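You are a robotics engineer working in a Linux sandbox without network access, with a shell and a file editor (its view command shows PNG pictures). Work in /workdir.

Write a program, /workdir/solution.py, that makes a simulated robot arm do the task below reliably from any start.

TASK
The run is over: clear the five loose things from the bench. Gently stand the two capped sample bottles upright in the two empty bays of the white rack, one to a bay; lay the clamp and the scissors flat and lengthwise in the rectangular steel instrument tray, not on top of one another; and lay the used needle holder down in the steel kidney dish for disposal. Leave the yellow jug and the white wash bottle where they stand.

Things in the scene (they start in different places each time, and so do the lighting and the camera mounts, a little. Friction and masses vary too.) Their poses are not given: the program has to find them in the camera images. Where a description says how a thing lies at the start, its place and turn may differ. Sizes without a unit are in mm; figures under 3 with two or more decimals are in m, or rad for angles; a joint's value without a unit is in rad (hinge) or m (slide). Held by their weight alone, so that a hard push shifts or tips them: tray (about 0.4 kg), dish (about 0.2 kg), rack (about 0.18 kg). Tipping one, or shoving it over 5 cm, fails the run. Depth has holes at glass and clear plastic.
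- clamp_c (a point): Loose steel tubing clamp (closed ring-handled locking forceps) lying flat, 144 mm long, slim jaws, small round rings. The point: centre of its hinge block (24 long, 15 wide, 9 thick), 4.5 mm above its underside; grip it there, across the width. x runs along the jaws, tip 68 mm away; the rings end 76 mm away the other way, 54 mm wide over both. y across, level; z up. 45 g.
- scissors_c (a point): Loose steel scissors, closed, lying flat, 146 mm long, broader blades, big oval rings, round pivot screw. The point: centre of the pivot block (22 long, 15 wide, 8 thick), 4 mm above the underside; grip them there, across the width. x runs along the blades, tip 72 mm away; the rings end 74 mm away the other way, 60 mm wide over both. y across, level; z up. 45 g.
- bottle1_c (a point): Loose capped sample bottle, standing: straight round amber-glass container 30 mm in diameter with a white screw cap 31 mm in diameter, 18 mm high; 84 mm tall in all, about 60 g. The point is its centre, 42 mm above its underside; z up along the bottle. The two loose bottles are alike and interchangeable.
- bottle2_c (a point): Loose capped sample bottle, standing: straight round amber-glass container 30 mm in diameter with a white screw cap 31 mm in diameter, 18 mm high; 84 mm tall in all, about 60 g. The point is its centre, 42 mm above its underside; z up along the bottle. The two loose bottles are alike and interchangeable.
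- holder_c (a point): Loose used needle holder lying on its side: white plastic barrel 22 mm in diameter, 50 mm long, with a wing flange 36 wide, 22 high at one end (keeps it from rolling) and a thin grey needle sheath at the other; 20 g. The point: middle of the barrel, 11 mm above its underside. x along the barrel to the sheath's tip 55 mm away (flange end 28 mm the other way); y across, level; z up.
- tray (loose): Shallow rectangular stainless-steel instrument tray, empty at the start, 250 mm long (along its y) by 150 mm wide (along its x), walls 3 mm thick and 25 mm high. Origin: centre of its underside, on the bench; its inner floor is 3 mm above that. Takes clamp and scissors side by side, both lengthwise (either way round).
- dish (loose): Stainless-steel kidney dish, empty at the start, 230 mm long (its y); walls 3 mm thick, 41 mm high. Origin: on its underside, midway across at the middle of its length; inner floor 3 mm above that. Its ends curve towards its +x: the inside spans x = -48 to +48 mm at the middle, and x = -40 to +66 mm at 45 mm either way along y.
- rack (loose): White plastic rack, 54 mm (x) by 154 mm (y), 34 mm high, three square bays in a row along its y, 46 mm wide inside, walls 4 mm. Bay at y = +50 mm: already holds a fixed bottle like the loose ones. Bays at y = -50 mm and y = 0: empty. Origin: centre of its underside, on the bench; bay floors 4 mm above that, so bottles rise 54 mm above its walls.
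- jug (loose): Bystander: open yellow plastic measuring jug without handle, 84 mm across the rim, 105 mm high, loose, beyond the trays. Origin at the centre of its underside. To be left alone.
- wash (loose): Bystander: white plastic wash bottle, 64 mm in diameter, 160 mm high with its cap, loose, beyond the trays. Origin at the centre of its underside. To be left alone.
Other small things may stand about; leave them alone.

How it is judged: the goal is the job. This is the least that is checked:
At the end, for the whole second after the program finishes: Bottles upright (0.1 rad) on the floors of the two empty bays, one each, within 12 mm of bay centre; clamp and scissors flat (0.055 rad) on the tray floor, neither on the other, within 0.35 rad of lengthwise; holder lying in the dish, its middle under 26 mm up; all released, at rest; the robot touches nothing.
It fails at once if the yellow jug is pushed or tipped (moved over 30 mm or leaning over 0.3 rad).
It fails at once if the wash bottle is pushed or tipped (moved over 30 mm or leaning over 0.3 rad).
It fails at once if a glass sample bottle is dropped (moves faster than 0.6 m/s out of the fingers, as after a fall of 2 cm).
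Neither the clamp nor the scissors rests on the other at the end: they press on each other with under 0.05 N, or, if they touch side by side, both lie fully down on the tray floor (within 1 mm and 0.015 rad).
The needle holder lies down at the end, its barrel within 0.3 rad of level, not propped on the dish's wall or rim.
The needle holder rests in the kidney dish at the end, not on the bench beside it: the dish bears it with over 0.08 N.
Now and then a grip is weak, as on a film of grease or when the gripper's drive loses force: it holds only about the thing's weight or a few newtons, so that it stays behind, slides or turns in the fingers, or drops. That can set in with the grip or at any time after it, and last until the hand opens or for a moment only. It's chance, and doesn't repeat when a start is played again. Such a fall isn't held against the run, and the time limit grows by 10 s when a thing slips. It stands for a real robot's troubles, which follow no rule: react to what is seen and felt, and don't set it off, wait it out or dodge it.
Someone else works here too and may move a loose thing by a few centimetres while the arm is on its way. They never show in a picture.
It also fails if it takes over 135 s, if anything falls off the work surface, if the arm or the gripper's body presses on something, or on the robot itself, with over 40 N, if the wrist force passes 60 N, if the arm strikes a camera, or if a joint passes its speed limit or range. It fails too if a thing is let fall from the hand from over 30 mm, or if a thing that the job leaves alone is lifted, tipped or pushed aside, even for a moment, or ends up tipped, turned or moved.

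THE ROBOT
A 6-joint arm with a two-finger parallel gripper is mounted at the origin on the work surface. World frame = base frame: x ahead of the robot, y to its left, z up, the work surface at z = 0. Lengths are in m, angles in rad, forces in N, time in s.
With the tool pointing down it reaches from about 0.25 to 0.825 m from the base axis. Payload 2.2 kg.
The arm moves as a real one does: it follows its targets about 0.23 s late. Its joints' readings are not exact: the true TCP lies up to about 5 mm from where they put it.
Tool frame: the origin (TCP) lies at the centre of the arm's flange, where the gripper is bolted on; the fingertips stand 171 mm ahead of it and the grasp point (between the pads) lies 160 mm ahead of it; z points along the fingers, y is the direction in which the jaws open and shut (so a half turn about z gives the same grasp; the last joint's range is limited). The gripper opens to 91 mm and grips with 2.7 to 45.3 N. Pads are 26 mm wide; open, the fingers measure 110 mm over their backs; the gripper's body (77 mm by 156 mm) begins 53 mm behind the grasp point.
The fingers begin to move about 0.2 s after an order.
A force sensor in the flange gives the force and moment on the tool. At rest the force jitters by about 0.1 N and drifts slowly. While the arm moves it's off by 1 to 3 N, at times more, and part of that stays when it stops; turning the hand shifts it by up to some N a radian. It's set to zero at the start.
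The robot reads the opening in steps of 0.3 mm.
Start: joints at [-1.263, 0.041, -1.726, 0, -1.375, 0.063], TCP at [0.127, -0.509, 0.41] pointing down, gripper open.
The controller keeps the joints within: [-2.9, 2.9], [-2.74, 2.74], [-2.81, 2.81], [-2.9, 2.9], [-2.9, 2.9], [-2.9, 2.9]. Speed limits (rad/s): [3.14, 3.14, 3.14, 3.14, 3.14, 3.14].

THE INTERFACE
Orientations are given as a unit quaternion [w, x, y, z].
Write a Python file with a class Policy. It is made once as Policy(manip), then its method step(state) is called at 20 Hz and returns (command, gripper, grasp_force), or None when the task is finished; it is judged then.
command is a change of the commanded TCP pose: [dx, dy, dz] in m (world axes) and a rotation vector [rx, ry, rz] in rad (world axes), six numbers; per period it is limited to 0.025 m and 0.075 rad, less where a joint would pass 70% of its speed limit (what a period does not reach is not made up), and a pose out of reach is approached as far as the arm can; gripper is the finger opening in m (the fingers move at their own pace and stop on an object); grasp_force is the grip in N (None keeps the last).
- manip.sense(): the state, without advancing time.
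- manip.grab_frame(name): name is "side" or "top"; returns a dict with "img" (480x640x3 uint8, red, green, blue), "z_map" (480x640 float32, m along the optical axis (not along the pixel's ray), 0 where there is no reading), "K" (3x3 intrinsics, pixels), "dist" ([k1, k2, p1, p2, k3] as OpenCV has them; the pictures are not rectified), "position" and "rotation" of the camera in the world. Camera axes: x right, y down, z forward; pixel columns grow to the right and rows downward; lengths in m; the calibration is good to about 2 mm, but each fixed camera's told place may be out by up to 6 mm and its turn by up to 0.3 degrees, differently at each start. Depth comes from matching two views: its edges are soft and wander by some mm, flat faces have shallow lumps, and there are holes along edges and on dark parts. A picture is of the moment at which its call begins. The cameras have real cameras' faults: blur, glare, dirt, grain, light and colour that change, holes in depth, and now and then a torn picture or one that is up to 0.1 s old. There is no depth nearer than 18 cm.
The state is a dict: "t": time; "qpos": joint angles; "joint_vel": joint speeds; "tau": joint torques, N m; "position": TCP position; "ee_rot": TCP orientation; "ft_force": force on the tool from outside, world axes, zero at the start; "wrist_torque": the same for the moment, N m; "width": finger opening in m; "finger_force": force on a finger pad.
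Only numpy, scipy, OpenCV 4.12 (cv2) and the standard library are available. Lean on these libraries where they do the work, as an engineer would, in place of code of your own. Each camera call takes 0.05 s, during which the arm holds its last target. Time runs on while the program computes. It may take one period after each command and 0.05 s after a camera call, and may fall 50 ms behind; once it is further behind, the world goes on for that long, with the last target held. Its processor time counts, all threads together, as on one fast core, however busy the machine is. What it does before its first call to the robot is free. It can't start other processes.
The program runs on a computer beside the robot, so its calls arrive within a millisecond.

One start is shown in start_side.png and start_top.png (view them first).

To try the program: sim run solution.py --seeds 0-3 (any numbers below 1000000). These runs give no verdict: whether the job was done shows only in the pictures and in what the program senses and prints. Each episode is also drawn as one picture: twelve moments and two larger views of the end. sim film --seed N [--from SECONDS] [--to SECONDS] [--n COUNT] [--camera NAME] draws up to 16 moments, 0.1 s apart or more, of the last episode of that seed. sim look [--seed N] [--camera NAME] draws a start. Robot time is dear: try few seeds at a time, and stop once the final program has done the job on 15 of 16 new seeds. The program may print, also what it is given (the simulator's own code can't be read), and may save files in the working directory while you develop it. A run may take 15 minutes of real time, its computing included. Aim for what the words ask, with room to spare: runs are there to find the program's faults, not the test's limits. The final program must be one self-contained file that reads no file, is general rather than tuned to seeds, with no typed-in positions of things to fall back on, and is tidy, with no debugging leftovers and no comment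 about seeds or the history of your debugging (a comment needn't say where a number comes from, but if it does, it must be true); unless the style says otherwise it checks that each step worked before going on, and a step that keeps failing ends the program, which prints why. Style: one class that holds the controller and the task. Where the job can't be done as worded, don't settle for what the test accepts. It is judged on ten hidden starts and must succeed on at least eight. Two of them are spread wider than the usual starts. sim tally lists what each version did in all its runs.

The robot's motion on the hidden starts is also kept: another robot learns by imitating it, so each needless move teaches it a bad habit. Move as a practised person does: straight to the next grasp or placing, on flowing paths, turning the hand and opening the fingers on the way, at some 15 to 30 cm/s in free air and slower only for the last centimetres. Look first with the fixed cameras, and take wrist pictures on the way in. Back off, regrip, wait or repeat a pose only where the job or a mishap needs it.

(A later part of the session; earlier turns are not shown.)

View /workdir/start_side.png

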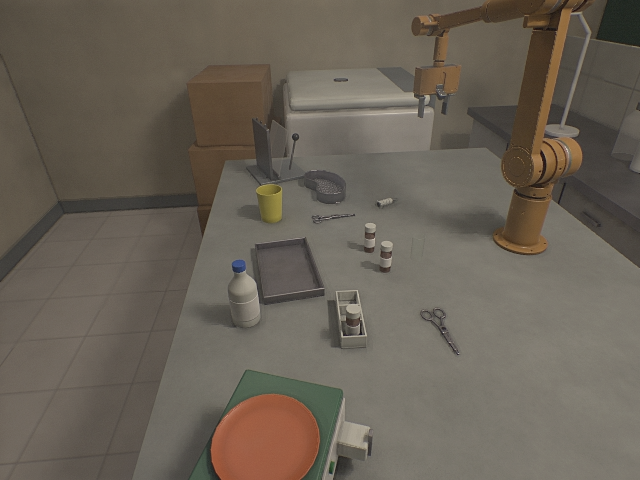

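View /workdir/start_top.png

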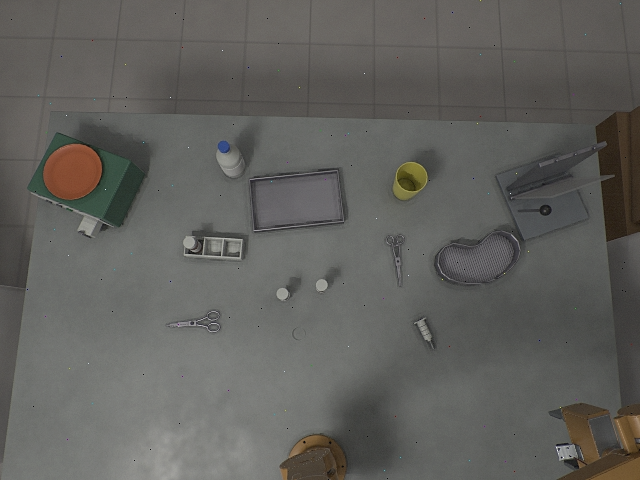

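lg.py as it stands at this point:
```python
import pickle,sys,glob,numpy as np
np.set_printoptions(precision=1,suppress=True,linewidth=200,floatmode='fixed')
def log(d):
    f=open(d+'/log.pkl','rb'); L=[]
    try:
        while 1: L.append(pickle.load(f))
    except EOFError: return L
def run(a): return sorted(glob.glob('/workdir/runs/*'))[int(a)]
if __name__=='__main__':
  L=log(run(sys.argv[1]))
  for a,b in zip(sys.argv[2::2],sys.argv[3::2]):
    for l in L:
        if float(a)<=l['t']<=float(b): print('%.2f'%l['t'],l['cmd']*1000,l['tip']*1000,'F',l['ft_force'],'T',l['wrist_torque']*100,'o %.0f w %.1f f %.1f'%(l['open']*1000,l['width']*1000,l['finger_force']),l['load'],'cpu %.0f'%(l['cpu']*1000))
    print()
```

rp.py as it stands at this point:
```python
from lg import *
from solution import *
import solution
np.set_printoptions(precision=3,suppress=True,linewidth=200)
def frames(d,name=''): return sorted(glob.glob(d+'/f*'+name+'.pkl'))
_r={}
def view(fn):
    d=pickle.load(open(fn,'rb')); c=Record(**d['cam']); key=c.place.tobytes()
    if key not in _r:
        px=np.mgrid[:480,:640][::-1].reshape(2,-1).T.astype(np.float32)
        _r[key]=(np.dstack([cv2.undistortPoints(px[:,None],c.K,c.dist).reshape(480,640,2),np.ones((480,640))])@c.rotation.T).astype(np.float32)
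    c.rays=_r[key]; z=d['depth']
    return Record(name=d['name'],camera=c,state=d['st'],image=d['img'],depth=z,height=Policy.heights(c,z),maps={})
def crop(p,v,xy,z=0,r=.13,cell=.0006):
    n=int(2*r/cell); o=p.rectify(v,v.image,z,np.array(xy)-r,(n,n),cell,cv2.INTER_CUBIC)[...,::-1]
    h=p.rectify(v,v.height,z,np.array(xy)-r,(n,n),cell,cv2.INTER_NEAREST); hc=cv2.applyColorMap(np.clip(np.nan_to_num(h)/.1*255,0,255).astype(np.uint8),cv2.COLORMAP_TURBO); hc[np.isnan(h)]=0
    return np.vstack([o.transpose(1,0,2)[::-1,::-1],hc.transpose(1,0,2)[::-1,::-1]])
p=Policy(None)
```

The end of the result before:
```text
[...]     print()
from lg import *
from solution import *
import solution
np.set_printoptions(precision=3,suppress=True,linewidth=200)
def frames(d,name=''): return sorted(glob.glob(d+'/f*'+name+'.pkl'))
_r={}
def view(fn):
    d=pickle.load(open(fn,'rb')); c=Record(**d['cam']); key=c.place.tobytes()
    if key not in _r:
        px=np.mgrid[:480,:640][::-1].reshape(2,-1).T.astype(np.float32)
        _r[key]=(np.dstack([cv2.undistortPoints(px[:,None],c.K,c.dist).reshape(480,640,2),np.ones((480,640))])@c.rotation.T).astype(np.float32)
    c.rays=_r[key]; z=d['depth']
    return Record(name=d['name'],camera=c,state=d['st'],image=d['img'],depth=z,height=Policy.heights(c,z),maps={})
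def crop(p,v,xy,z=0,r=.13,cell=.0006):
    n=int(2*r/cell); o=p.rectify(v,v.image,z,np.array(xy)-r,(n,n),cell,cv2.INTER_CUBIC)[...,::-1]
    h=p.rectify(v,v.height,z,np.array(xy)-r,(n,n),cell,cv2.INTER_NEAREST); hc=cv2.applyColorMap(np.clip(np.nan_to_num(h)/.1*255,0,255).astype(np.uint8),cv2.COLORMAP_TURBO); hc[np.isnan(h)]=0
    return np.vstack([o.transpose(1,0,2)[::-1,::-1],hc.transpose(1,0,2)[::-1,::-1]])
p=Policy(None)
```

```bash
cd /workdir && grep -rhoE "upsets: .*" /tmp/bash_jobs.*/*/stdout | sort | uniq -c | head -40; cat devtail.py; sim tally
```

```text

import time, os, pickle
_Base = Policy
class Policy(_Base):
    def __init__(s, m):
        super().__init__(m); s.dir='/workdir/runs/%d'%time.time_ns(); os.makedirs(s.dir); s.lf=open(s.dir+'/log.pkl','wb'); s.n=0
    def step(s, st):
        t=time.process_time(); r=super().step(st)
        pickle.dump(dict(st,tip=s.hand()[0],cmd=s.target(),open=s.opening,cpu=time.process_time()-t,load=s.load and s.load.thing.kind,
            things=[(x.kind,x.pose,x.lost,x.checked) for x in s.things]),s.lf); s.lf.flush()
        if r is None:
            pickle.dump(s.sightings,open(s.dir+'/sight.pkl','wb')); print(s.dir)
            for x in s.loose():
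                h=GRIPS[x.kind].home
                if h: c=s.named(h); print('   ',x.kind,np.round(to_local(c.pose,x.pose[:2])*1000,1),'%.2f'%wrap(x.pose[2]-c.pose[2]))
        return r
    def look(s,name,careful=False):
        v=super().look(name,careful); s.n+=1
        pickle.dump(dict(name=name,st=v.state,img=v.image,depth=v.depth,cam={k:x for k,x in vars(v.camera).items() if k!='rays'}),open(s.dir+'/f%06.2f_%s.pkl'%(v.state['t'],name),'wb'))
        return v
    def feel_down(s,lowest,*a):
        r=yield from super().feel_down(lowest,*a); s.report('feel %s z=%.1f lowest %.1f level %.1f off %s'%(r,s.hand()[0][2]*1000,lowest*1000,s.bench_level*1000,np.round(s.offset(s.target())*1000,1))); return r
    def grip(s,t,g):
        r=yield from super().grip(t,g); s.report('grip %s %s z %.1f'%(t.kind,np.round(t.pose,3),s.hand()[0][2]*1000)+('  w %.1f f %.1f tip %s'%(s.state['width']*1000,s.state['finger_force'],s.load and np.round(s.load.grasp.tip*1000,1)))); return r
versions 1-1: 1 runs
version 2, cap.py: 11 runs, on seeds 1-11; peak wrist force 0 N, highest fall 0 mm, largest shift of a thing to be left alone 0 mm
version 3, sysid.py: 1 runs, on seeds 0; peak wrist force 16 N, highest fall 0 mm, largest shift of a thing to be left alone 0 mm
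version 4, sysid.py: 1 runs, on seeds 0; peak wrist force 16 N, highest fall 0 mm, largest shift of a thing to be left alone 0 mm
version 5, dev.py: 1 runs, on seeds 0; peak wrist force 35 N, highest fall 0 mm, largest shift of a thing to be left alone 0 mm
version 6, dev.py: 3 runs, on seeds 1-3; peak wrist force 22 N, highest fall 0 mm, largest shift of a thing to be left alone 0 mm
version 7, dev.py: 4 runs, on seeds 4-7; peak wrist force 18 N, highest fall 0 mm, largest shift of a thing to be left alone 0 mm
version 8, drop.py: 1 runs, on seeds 1; peak wrist force 16 N, highest fall 61 mm, largest shift of a thing to be left alone 0 mm
version 9, tilt.py: 1 runs, on seeds 8; peak wrist force 20 N, highest fall 0 mm, largest shift of a thing to be left alone 0 mm
version 10, dev.py: 4 runs, on seeds 9-12; peak wrist force 19 N, highest fall 0 mm, largest shift of a thing to be left alone 0 mm
version 11, first.py: 2 runs, on seeds 2,8; peak wrist force 17 N, highest fall 0 mm, largest shift of a thing to be left alone 0 mm
version 12, fault.py: 1 runs, on seeds 8; peak wrist force 38 N, highest fall 9 mm, largest shift of a thing to be left alone 0 mm
version 13, solution.py as it stands: 8 runs, on seeds 100-107; peak wrist force 19 N, highest fall 13 mm, largest shift of a thing to be left alone 0 mm
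```

```bash
cd /workdir && sim run dev.py --seeds 105-106
```

```text
seed 105: ran (36.45 s, 0.35 s of it while the program computed)
  peaks (forces smoothed over 0.04 s; joint_speed as a share of its limit): {'wrist_N': 18.03, 'joint_speed': 0.46}; upsets: ['clamp was moved 29 mm at 7.7 s']
  printed:
       3.8 s  grip bottle [ 0.393 -0.196  0.   ] z 54.9  w 30.3 f 16.1 tip [ 0.1 -0.6 54.9]
       6.2 s  feel True z=65.9 lowest 46.9 level 0.0 off [-6.6 -1.7  0. ]
       7.7 s  the clamp has moved by [22. 19.] mm
       9.3 s  grip bottle [ 0.53 -0.12  0.  ] z 54.9  w 30.3 f 16.1 tip [-0.   0.1 54.9]
       9.6 s  the grip on the bottle went weak: gripping afresh
      10.7 s  grip bottle [ 0.53 -0.12  0.  ] z 55.3  w 30.3 f 16.0 tip [-0.   0.1 55.3]
      13.8 s  feel True z=59.3 lowest 47.3 level 0.0 off [-6.8 -2.   0. ]
      16.9 s  feel True z=0.5 lowest -8.0 level 0.0 off [-8.4 -2.1  0. ]
      17.6 s  grip clamp [0.553 0.013 5.76 ] z 0.5  w 14.8 f 25.8 tip [ 1.5  0.  -0.1]
      20.5 s  feel True z=3.9 lowest -9.1 level 0.5 off [-8.6 -2.5  0.5]
      21.1 s  the holder has moved by [ 4. 16.] mm
      23.6 s  feel True z=0.2 lowest -8.0 level 0.5 off [-8.4 -3.1  0.5]
      24.2 s  grip scissors [0.423 0.148 4.671] z 2.1  w 14.8 f 25.0 tip [-1.1  0.   1.9]
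      26.5 s  feel True z=5.3 lowest -7.1 level 0.2 off [-8.4 -3.6  0.2]
      29.9 s  grip holder [0.538 0.099 3.164] z 6.3  w 21.8 f 14.1 tip [ 0.4 -0.   6.1]
      33.1 s  feel True z=9.7 lowest -2.9 level 0.2 off [-8.7 -2.7  0.2]
      35.1 s  all five things are put away
    /workdir/runs/1799222409782530512
        bottle [-0.3 -2. ] -0.16
        bottle [  0.2 -52.1] -0.16
        holder [  1.5 -14.5] 1.59
        clamp [33.5  4.5] -1.58
        scissors [-28.  -12.5] -1.58
seed 106: ran (38.97 s, 0.22 s of it while the program computed)
  peaks (forces smoothed over 0.04 s; joint_speed as a share of its limit): {'wrist_N': 14.79, 'joint_speed': 0.28}
  printed:
       4.1 s  feel True z=0.3 lowest -8.0 level 0.0 off [-3.4  3.2  0. ]
       4.8 s  grip clamp [ 0.488 -0.072  0.052] z 1.5  w 14.8 f 25.0 tip [0.6 0.  1.2]
       8.3 s  feel True z=4.5 lowest -7.8 level 0.3 off [-1.4  4.6  0.3]
      11.4 s  grip bottle [ 0.446 -0.25   0.   ] z 55.2  w 30.3 f 16.1 tip [ 0.1 -0.6 54.9]
      15.5 s  feel True z=59.5 lowest 46.9 level 0.3 off [-2.5  3.1  0.3]
      18.2 s  grip bottle [0.49  0.179 0.   ] z 55.2  w 30.3 f 16.1 tip [ 0.   0.  54.9]
      21.3 s  feel True z=59.5 lowest 46.9 level 0.3 off [-2.4  3.2  0.3]
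      24.4 s  grip holder [0.28  0.341 1.649] z 6.3  w 21.8 f 14.1 tip [1.6 0.  6. ]
      28.1 s  feel True z=9.9 lowest -3.0 level 0.3 off [-2.8  3.4  0.3]
      31.2 s  feel True z=0.4 lowest -8.0 level 0.3 off [-2.7  2.4  0.3]
      31.9 s  grip scissors [0.472 0.114 2.284] z 2.1  w 14.8 f 25.0 tip [ 0.1 -0.   1.7]
      35.7 s  feel True z=5.2 lowest -7.3 level 0.4 off [-1.5  5.3  0.4]
      37.7 s  all five things are put away
    /workdir/runs/1799222409771222012
        bottle [0.  1.6] 0.30
        bottle [  0.5 -48.3] -0.09
        holder [  1.3 -17.9] 1.53
        scissors [30. -2.] 1.58
        clamp [-29.  -4.] -1.56
seed 105 drawn, picture: /workdir/pics/film_41_105.png
seed 106 drawn, picture: /workdir/pics/film_41_106.png
2 run
```

```bash
cd /workdir && ls runs | tail -3; python3 lg.py -1 5.3 7.2 15.8 18.4; cat > t.py <<'E'
from rp import *
d=run(-1); fs=[f for f in frames(d,'top') if 7.5<float(f.split('/f')[-1][:6])<22]
print([f[-14:] for f in fs])
ims=[crop(p,view(f),(.55,.05),0.01,.11,.0007) for f in [fs[3],fs[-9],fs[-6],fs[-1]]]
cv2.imwrite('pics/t.png',np.hstack(ims))
L=log(d)
for l in L:
    if abs(l['t']-14)<.04 or abs(l['t']-22)<.04: print(l['things'])
E
python3 t.py
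```

View /workdir/pics/t.png

```text
1799221454680690868
1799222409771222012
1799222409782530512
5.35 [ 504.7 -324.4   87.4] [ 503.5 -323.1  104.0] F [ 0.7 -0.8 -1.1] T [-0.7  2.5  4.1] o 0 w 30.3 f 16.0 bottle cpu 0
5.40 [ 504.7 -324.3   84.0] [ 504.3 -323.9  101.5] F [-0.5 -0.5 -0.7] T [-2.0  1.7  1.5] o 0 w 30.3 f 16.0 bottle cpu 0
5.45 [ 504.7 -324.3   81.5] [ 505.2 -324.6   99.3] F [-0.7 -0.2 -0.9] T [1.0 0.6 0.1] o 0 w 30.3 f 16.0 bottle cpu 0
5.50 [ 504.7 -324.2   79.0] [ 506.1 -325.4   97.3] F [ 0.1 -0.3 -0.4] T [0.8 2.4 2.1] o 0 w 30.3 f 16.0 bottle cpu 3
5.55 [ 504.7 -324.2   76.5] [ 507.1 -326.0   95.2] F [ 0.3 -0.5 -0.3] T [-1.2  0.7  0.4] o 0 w 30.3 f 16.0 bottle cpu 0
5.60 [ 504.7 -324.2   74.0] [ 507.9 -326.6   93.1] F [ 0.6  0.1 -0.2] T [-3.2 -1.0  0.7] o 0 w 30.3 f 16.0 bottle cpu 1
5.65 [ 504.7 -324.2   71.5] [ 508.0 -326.7   90.2] F [ 0.2  0.4 -1.0] T [-2.0  0.0  0.1] o 0 w 30.3 f 16.0 bottle cpu 0
5.70 [ 504.7 -324.2   69.0] [ 507.5 -326.4   86.9] F [ 0.5  0.4 -0.8] T [-1.1  1.2  0.7] o 0 w 30.3 f 16.0 bottle cpu 0
5.75 [ 504.7 -324.2   66.8] [ 506.8 -326.0   83.4] F [ 0.9 -0.1 -0.1] T [1.1 3.5 4.8] o 0 w 30.3 f 16.0 bottle cpu 0
5.80 [ 504.7 -324.2   65.2] [ 506.2 -325.7   80.2] F [-0.2  0.4 -1.0] T [1.2 3.0 1.2] o 0 w 30.3 f 16.0 bottle cpu 0
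5.85 [ 504.7 -324.2   63.9] [ 505.7 -325.4   77.1] F [ 1.2 -0.4 -0.6] T [-2.8  4.3  3.8] o 0 w 30.3 f 16.0 bottle cpu 2
5.90 [ 504.7 -324.2   63.3] [ 505.4 -325.3   74.3] F [ 0.8 -0.6 -0.2] T [-0.6  2.7  1.6] o 0 w 30.3 f 16.0 bottle cpu 0
5.95 [ 504.7 -324.2   62.7] [ 505.2 -325.1   71.8] F [ 0.3 -0.3 -1.1] T [2.0 1.5 1.6] o 0 w 30.3 f 16.0 bottle cpu 0
6.00 [ 504.7 -324.2   62.1] [ 505.0 -325.0   69.7] F [-0.1 -1.1 -1.2] T [ 2.8  0.2 -0.2] o 0 w 30.3 f 16.0 bottle cpu 0
6.05 [ 504.7 -324.2   61.5] [ 504.8 -324.9   67.9] F [ 0.2  0.4 -0.3] T [-1.6  2.2  1.8] o 0 w 30.3 f 16.0 bottle cpu 0
6.10 [ 504.7 -324.2   60.9] [ 504.8 -324.9   66.5] F [ 0.4  0.0 -0.3] T [-0.9  0.8  2.8] o 0 w 30.3 f 16.0 bottle cpu 0
6.15 [ 504.7 -324.2   66.9] [ 505.0 -325.1   65.9] F [-0.1 -0.8  7.4] T [-12.5  21.1   4.4] o 0 w 30.3 f 16.0 bottle cpu 0
6.20 [ 504.7 -324.2   66.9] [ 505.2 -325.2   65.8] F [-0.6 -0.5  9.9] T [-11.1  37.3   4.3] o 45 w 30.3 f 16.0 None cpu 0
6.25 [ 504.7 -324.2   66.9] [ 505.4 -325.3   65.8] F [-0.4 -0.8  9.6] T [-5.8 41.0  4.7] o 45 w 30.3 f 16.0 None cpu 0
6.30 [ 504.7 -324.2   66.9] [ 505.4 -325.3   65.8] F [-0.3 -0.3  9.1] T [-7.3 40.1  5.2] o 45 w 30.3 f 16.0 None cpu 0
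6.35 [ 504.7 -324.2   66.9] [ 505.4 -325.3   65.8] F [-0.1 -0.8  9.3] T [-6.3 40.0  4.3] o 45 w 30.3 f 16.0 None cpu 0
6.40 [ 504.7 -324.2   66.9] [ 505.4 -325.3   65.8] F [-0.3 -0.6  9.4] T [-8.8 40.3  5.4] o 45 w 30.3 f 16.0 None cpu 0
6.45 [ 504.7 -324.2   66.9] [ 505.1 -325.1   65.3] F [ 0.3 -0.1 -0.5] T [-1.0  4.4  4.7] o 45 w 32.6 f 0.0 None cpu 0
6.50 [ 504.7 -324.2   70.0] [ 505.1 -325.0   65.3] F [ 0.4 -0.4 -0.8] T [5.7 6.8 5.3] o 45 w 37.3 f 0.0 None cpu 98
6.55 [ 504.7 -324.2   75.0] [ 505.2 -325.1   65.5] F [ 0.8 -0.1  0.5] T [ 1.7 -1.0  2.8] o 45 w 42.0 f 0.0 None cpu 1
6.60 [ 504.7 -324.2   82.1] [ 505.2 -325.1   65.5] F [ 1.4 -0.8  0.6] T [-1.5 -3.0  3.8] o 45 w 44.0 f 0.0 None cpu 0
6.65 [ 504.7 -324.2   91.1] [ 504.3 -324.6   65.4] F [ 0.2 -0.8  0.1] T [0.2 2.7 4.2] o 45 w 44.5 f 0.0 None cpu 0
6.70 [ 504.8 -324.3   99.7] [ 503.3 -324.0   66.4] F [ 1.1 -1.0 -0.4] T [0.6 4.3 6.3] o 80 w 44.8 f 0.0 None cpu 3
6.75 [ 505.1 -321.3  108.5] [ 500.7 -322.6   72.6] F [ 1.0  0.1 -0.3] T [-1.8  1.1  4.9] o 80 w 45.1 f 0.0 None cpu 88
6.85 [ 505.9 -312.6  116.0] [ 500.6 -322.5   78.5] F [-0.3 -0.2 -0.8] T [3.2 1.8 0.9] o 80 w 45.1 f 0.0 None cpu 0
6.90 [ 507.2 -298.6  121.7] [ 501.5 -323.0   85.1] F [ 1.3 -0.0 -0.5] T [-0.7 -0.5  1.3] o 80 w 45.1 f 0.0 None cpu 2
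6.95 [ 508.4 -285.5  124.8] [ 502.1 -323.4   92.1] F [ 1.4 -1.1  0.1] T [-0.6 -1.4  2.0] o 80 w 47.4 f 0.0 None cpu 0
7.00 [ 509.6 -271.7  126.8] [ 502.5 -322.0   99.2] F [ 1.5 -1.0 -0.2] T [-5.7  1.8  2.6] o 80 w 51.8 f 0.0 None cpu 0
7.05 [ 510.9 -257.8  128.1] [ 503.9 -317.6  106.5] F [-0.8  0.2  0.7] T [-6.4  6.3  0.5] o 80 w 57.0 f 0.0 None cpu 2
7.10 [ 512.2 -243.9  128.8] [ 507.3 -311.1  114.8] F [-0.4 -2.4  0.6] T [-5.6 -1.4  2.8] o 80 w 62.4 f 0.0 None cpu 2
7.15 [ 513.8 -225.3  129.2] [ 512.5 -290.7  126.4] F [ 1.4 -2.6  0.8] T [-2.9  0.2  3.6] o 80 w 67.9 f 0.0 None cpu 82

15.80 [545.0  10.4  22.6] [547.1  -7.1  72.8] F [-5.3 -2.5  1.2] T [  5.8 -10.6 -17.8] o 50 w 50.0 f 0.0 None cpu 0
15.85 [545.0  10.4  18.0] [547.6  -1.9  64.4] F [-5.0 -2.0  0.6] T [  6.4 -14.1 -20.0] o 50 w 50.0 f 0.0 None cpu 2
15.90 [545.0  10.4  13.2] [547.1   4.5  46.4] F [-3.4 -0.2 -0.3] T [  4.5 -11.7 -16.9] o 50 w 50.0 f 0.0 None cpu 49
16.00 [545.0  10.4  10.4] [546.3   6.2  38.1] F [-5.4  0.2  0.0] T [  1.4 -12.9 -16.9] o 50 w 50.0 f 0.0 None cpu 0
16.05 [545.0  10.4   8.5] [545.7   7.2  31.5] F [-4.0 -0.7  0.4] T [  3.6  -9.4 -18.5] o 50 w 50.0 f 0.0 None cpu 2
16.10 [545.0  10.4   7.1] [545.5   8.0  26.1] F [-4.4 -1.5 -0.5] T [  2.9 -11.2 -19.0] o 50 w 50.0 f 0.0 None cpu 0
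16.15 [545.0  10.4   5.8] [545.5   8.4  21.6] F [-4.1 -1.0  0.2] T [  1.8 -12.2 -18.3] o 50 w 50.0 f 0.0 None cpu 0
16.20 [545.0  10.4   5.0] [545.4   8.7  17.9] F [-4.2 -0.9  0.1] T [ -0.0 -12.0 -18.6] o 50 w 50.0 f 0.0 None cpu 2
16.25 [545.0  10.4   4.4] [545.4   8.9  14.8] F [-4.5 -0.7 -0.1] T [  0.7  -9.8 -13.9] o 50 w 50.0 f 0.0 None cpu 0
16.30 [545.0  10.4   3.8] [545.4   9.1  12.4] F [-4.1 -0.7 -1.1] T [  3.2  -8.3 -16.8] o 50 w 50.0 f 0.0 None cpu 0
16.35 [545.0  10.4   3.2] [545.4   9.2  10.4] F [-4.4  0.0  0.0] T [ -0.3 -11.5 -16.7] o 50 w 50.0 f 0.0 None cpu 0
16.40 [545.0  10.4   2.6] [545.4   9.4   8.8] F [-4.1 -0.4  0.6] T [ -1.8 -11.4 -17.3] o 50 w 50.0 f 0.0 None cpu 0
16.45 [545.0  10.4   2.0] [545.4   9.5   7.5] F [-4.0 -1.1  0.3] T [  0.7 -10.6 -16.2] o 50 w 50.0 f 0.0 None cpu 0
16.50 [545.0  10.4   1.4] [545.4   9.8   6.5] F [-4.0 -0.3  0.2] T [  0.7 -10.3 -16.5] o 50 w 50.0 f 0.0 None cpu 0
16.55 [545.0  10.4   0.8] [545.4   9.9   5.6] F [-3.8 -0.5  0.5] T [  2.2 -10.3 -16.2] o 50 w 50.0 f 0.0 None cpu 0
16.60 [545.0  10.4   0.2] [545.4   9.9   4.9] F [-4.0 -0.5  0.0] T [  1.3 -10.1 -14.6] o 50 w 50.0 f 0.0 None cpu 0
16.65 [545.0  10.4  -0.4] [545.4  10.0   4.1] F [-4.6 -0.7 -0.3] T [  0.4 -11.2 -17.6] o 50 w 50.0 f 0.0 None cpu 1
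16.70 [545.0  10.4  -1.0] [545.4  10.0   3.4] F [-4.3 -0.2 -0.4] T [  1.1 -11.6 -17.8] o 50 w 50.0 f 0.0 None cpu 0
16.75 [545.0  10.4  -1.6] [545.3  10.0   2.7] F [-3.7  0.0  0.5] T [ -1.3  -9.8 -13.4] o 50 w 50.0 f 0.0 None cpu 0
16.80 [545.0  10.4  -2.2] [545.3  10.0   2.1] F [-3.7 -0.1  1.0] T [ -1.2 -10.7 -13.9] o 50 w 50.0 f 0.0 None cpu 0
16.85 [545.0  10.4  -2.8] [545.3  10.1   1.4] F [-3.7 -1.0  1.0] T [  0.9 -12.3 -17.7] o 50 w 50.0 f 0.0 None cpu 0
16.90 [545.0  10.4  -3.4] [545.3  10.0   0.8] F [-3.9 -0.8  0.6] T [  0.3 -12.3 -17.5] o 50 w 50.0 f 0.0 None cpu 1
16.95 [545.0  10.4   3.3] [545.3  10.1   0.5] F [-6.3 -0.2 11.2] T [-17.1  53.0 -22.6] o 50 w 50.0 f 5.3 None cpu 2
17.00 [545.0  10.4   3.3] [545.3  10.1   0.5] F [-6.7 -0.8 12.8] T [-24.9  59.8 -22.2] o 0 w 50.0 f 6.1 None cpu 0
17.05 [545.0  10.4   3.3] [545.3  10.1   0.5] F [-6.6 -0.5 13.7] T [-26.8  59.3 -24.1] o 0 w 50.0 f 6.3 None cpu 0
17.10 [545.0  10.4   3.3] [545.3  10.1   0.5] F [-6.4 -0.8 13.5] T [-25.9  59.7 -23.3] o 0 w 50.0 f 6.3 None cpu 0
17.15 [545.0  10.4   3.3] [545.3  10.1   0.5] F [-6.5 -0.9 13.6] T [-26.7  58.8 -23.3] o 0 w 50.0 f 6.3 None cpu 51
17.25 [545.0  10.4   3.3] [544.9   9.5   0.4] F [ -7.7 -11.1  13.2] T [-209.1   83.8   -9.6] o 0 w 47.7 f 6.2 None cpu 1
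17.30 [545.0  10.4   3.3] [544.7   9.6   0.5] F [-8.1 -9.7 11.1] T [-175.8   87.2  -12.4] o 0 w 43.3 f 5.5 None cpu 1
17.35 [545.0  10.4   3.3] [544.7   9.7   0.5] F [-7.4 -6.5  8.0] T [-119.5   72.5  -14.0] o 0 w 38.1 f 4.1 None cpu 0
17.40 [545.0  10.4   3.3] [544.7   9.8   0.5] F [-7.0 -4.8  7.1] T [-96.7  54.2 -13.7] o 0 w 32.6 f 3.5 None cpu 0
17.45 [545.0  10.4   3.3] [544.7   9.9   0.5] F [-6.5 -4.3  6.4] T [-86.2  44.2 -13.2] o 0 w 27.2 f 3.1 None cpu 0
17.50 [545.0  10.4   3.3] [544.7   9.9   0.5] F [-6.2 -4.1  6.3] T [-83.6  39.5 -14.1] o 0 w 21.5 f 3.0 None cpu 0
17.55 [545.0  10.4   3.3] [544.8   9.8   0.5] F [-5.9 -3.9  6.2] T [-76.7  36.2 -12.6] o 0 w 16.1 f 2.9 None cpu 0
17.60 [545.0  10.4   6.5] [544.7   9.9   0.5] F [-6.7 -3.5  5.9] T [-66.7  39.4 -14.8] o 0 w 14.8 f 25.8 clamp cpu 38
17.65 [545.0  10.4  11.5] [544.7   9.8   0.5] F [-6.4 -3.6  6.3] T [-64.2  38.7 -15.4] o 0 w 14.8 f 25.8 clamp cpu 2
17.70 [545.0  10.4  18.6] [544.7   9.9   0.5] F [-6.0 -3.3  3.4] T [-63.8  28.0 -15.0] o 0 w 14.8 f 25.2 clamp cpu 0
17.75 [545.0  10.4  27.6] [544.8  10.0   0.9] F [-4.0 -0.2 -0.4] T [ -0.9 -14.7 -16.1] o 0 w 14.8 f 25.0 clamp cpu 0
17.80 [545.2  10.5  36.6] [543.9  10.0   2.5] F [-4.2 -0.8 -0.2] T [ -0.0 -12.3 -18.1] o 0 w 14.8 f 25.0 clamp cpu 0
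17.85 [546.0  12.4  44.0] [543.0   9.9   5.7] F [-4.0 -0.5 -1.3] T [  3.8 -10.5 -15.2] o 0 w 14.8 f 25.0 clamp cpu 0
17.90 [547.5  17.3  50.7] [541.9   9.8  10.4] F [-3.3 -1.2 -0.9] T [  1.3  -9.1 -16.2] o 0 w 14.8 f 25.0 clamp cpu 0
17.95 [550.0  25.4  56.6] [540.8   9.7  16.2] F [-3.9 -1.9 -1.4] T [  1.5  -6.3 -15.4] o 0 w 14.8 f 25.0 clamp cpu 2
18.00 [553.2  36.3  61.5] [540.5  10.2  23.0] F [-5.1 -2.2 -1.2] T [ -0.1  -6.4 -17.5] o 0 w 14.8 f 25.0 clamp cpu 2
18.05 [556.8  48.2  65.1] [542.0  11.9  30.7] F [-5.3 -1.5 -0.5] T [ -2.2  -7.8 -18.1] o 0 w 14.8 f 25.0 clamp cpu 1
18.10 [560.0  59.0  67.4] [544.4  15.3  38.6] F [-3.6 -1.8 -0.9] T [ -2.7  -9.4 -17.8] o 0 w 14.8 f 25.0 clamp cpu 0
18.15 [564.2  73.3  69.6] [549.8  27.6  51.7] F [-6.0 -0.7 -0.1] T [ -3.8 -11.8 -18.2] o 0 w 14.8 f 25.0 clamp cpu 98
18.25 [568.5  87.8  71.1] [552.5  35.5  56.5] F [-3.6 -1.0 -0.5] T [  7.4  -9.3 -16.4] o 0 w 14.8 f 25.0 clamp cpu 0
18.30 [572.7 102.3  72.1] [554.9  43.1  60.9] F [-4.7 -0.8 -0.9] T [ -0.4  -8.5 -16.6] o 0 w 14.8 f 25.0 clamp cpu 0
18.35 [575.9 113.2  72.6] [557.7  51.5  65.2] F [-4.0 -1.9  0.1] T [ -0.6  -6.5 -15.6] o 0 w 14.8 f 25.0 clamp cpu 0
18.40 [579.2 124.2  72.9] [561.0  61.2  68.7] F [-4.3 -2.0  0.1] T [ -0.2  -7.3 -16.8] o 0 w 14.8 f 25.0 clamp cpu 1

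['007.70_top.pkl', '008.25_top.pkl', '008.80_top.pkl', '010.45_top.pkl', '011.15_top.pkl', '011.55_top.pkl', '012.10_top.pkl', '012.35_top.pkl', '014.70_top.pkl', '015.10_top.pkl', '015.40_top.pkl', '015.65_top.pkl', '017.15_top.pkl', '018.15_top.pkl', '018.55_top.pkl', '021.15_top.pkl', '021.65_top.pkl', '021.95_top.pkl']
[('tray', array([0.603, 0.281, 0.000]), False, True), ('dish', array([ 0.689, -0.051,  0.019]), False, True), ('rack', array([ 0.503, -0.273,  0.164]), False, True), ('bottle', array([ 0.503, -0.273,  0.000]), False, False), ('bottle', array([ 0.512, -0.324,  0.000]), False, True), ('holder', array([0.534, 0.083, 3.789]), False, True), ('clamp', array([0.553, 0.013, 5.760]), False, True), ('scissors', array([0.423, 0.148, 4.671]), False, True)]
```

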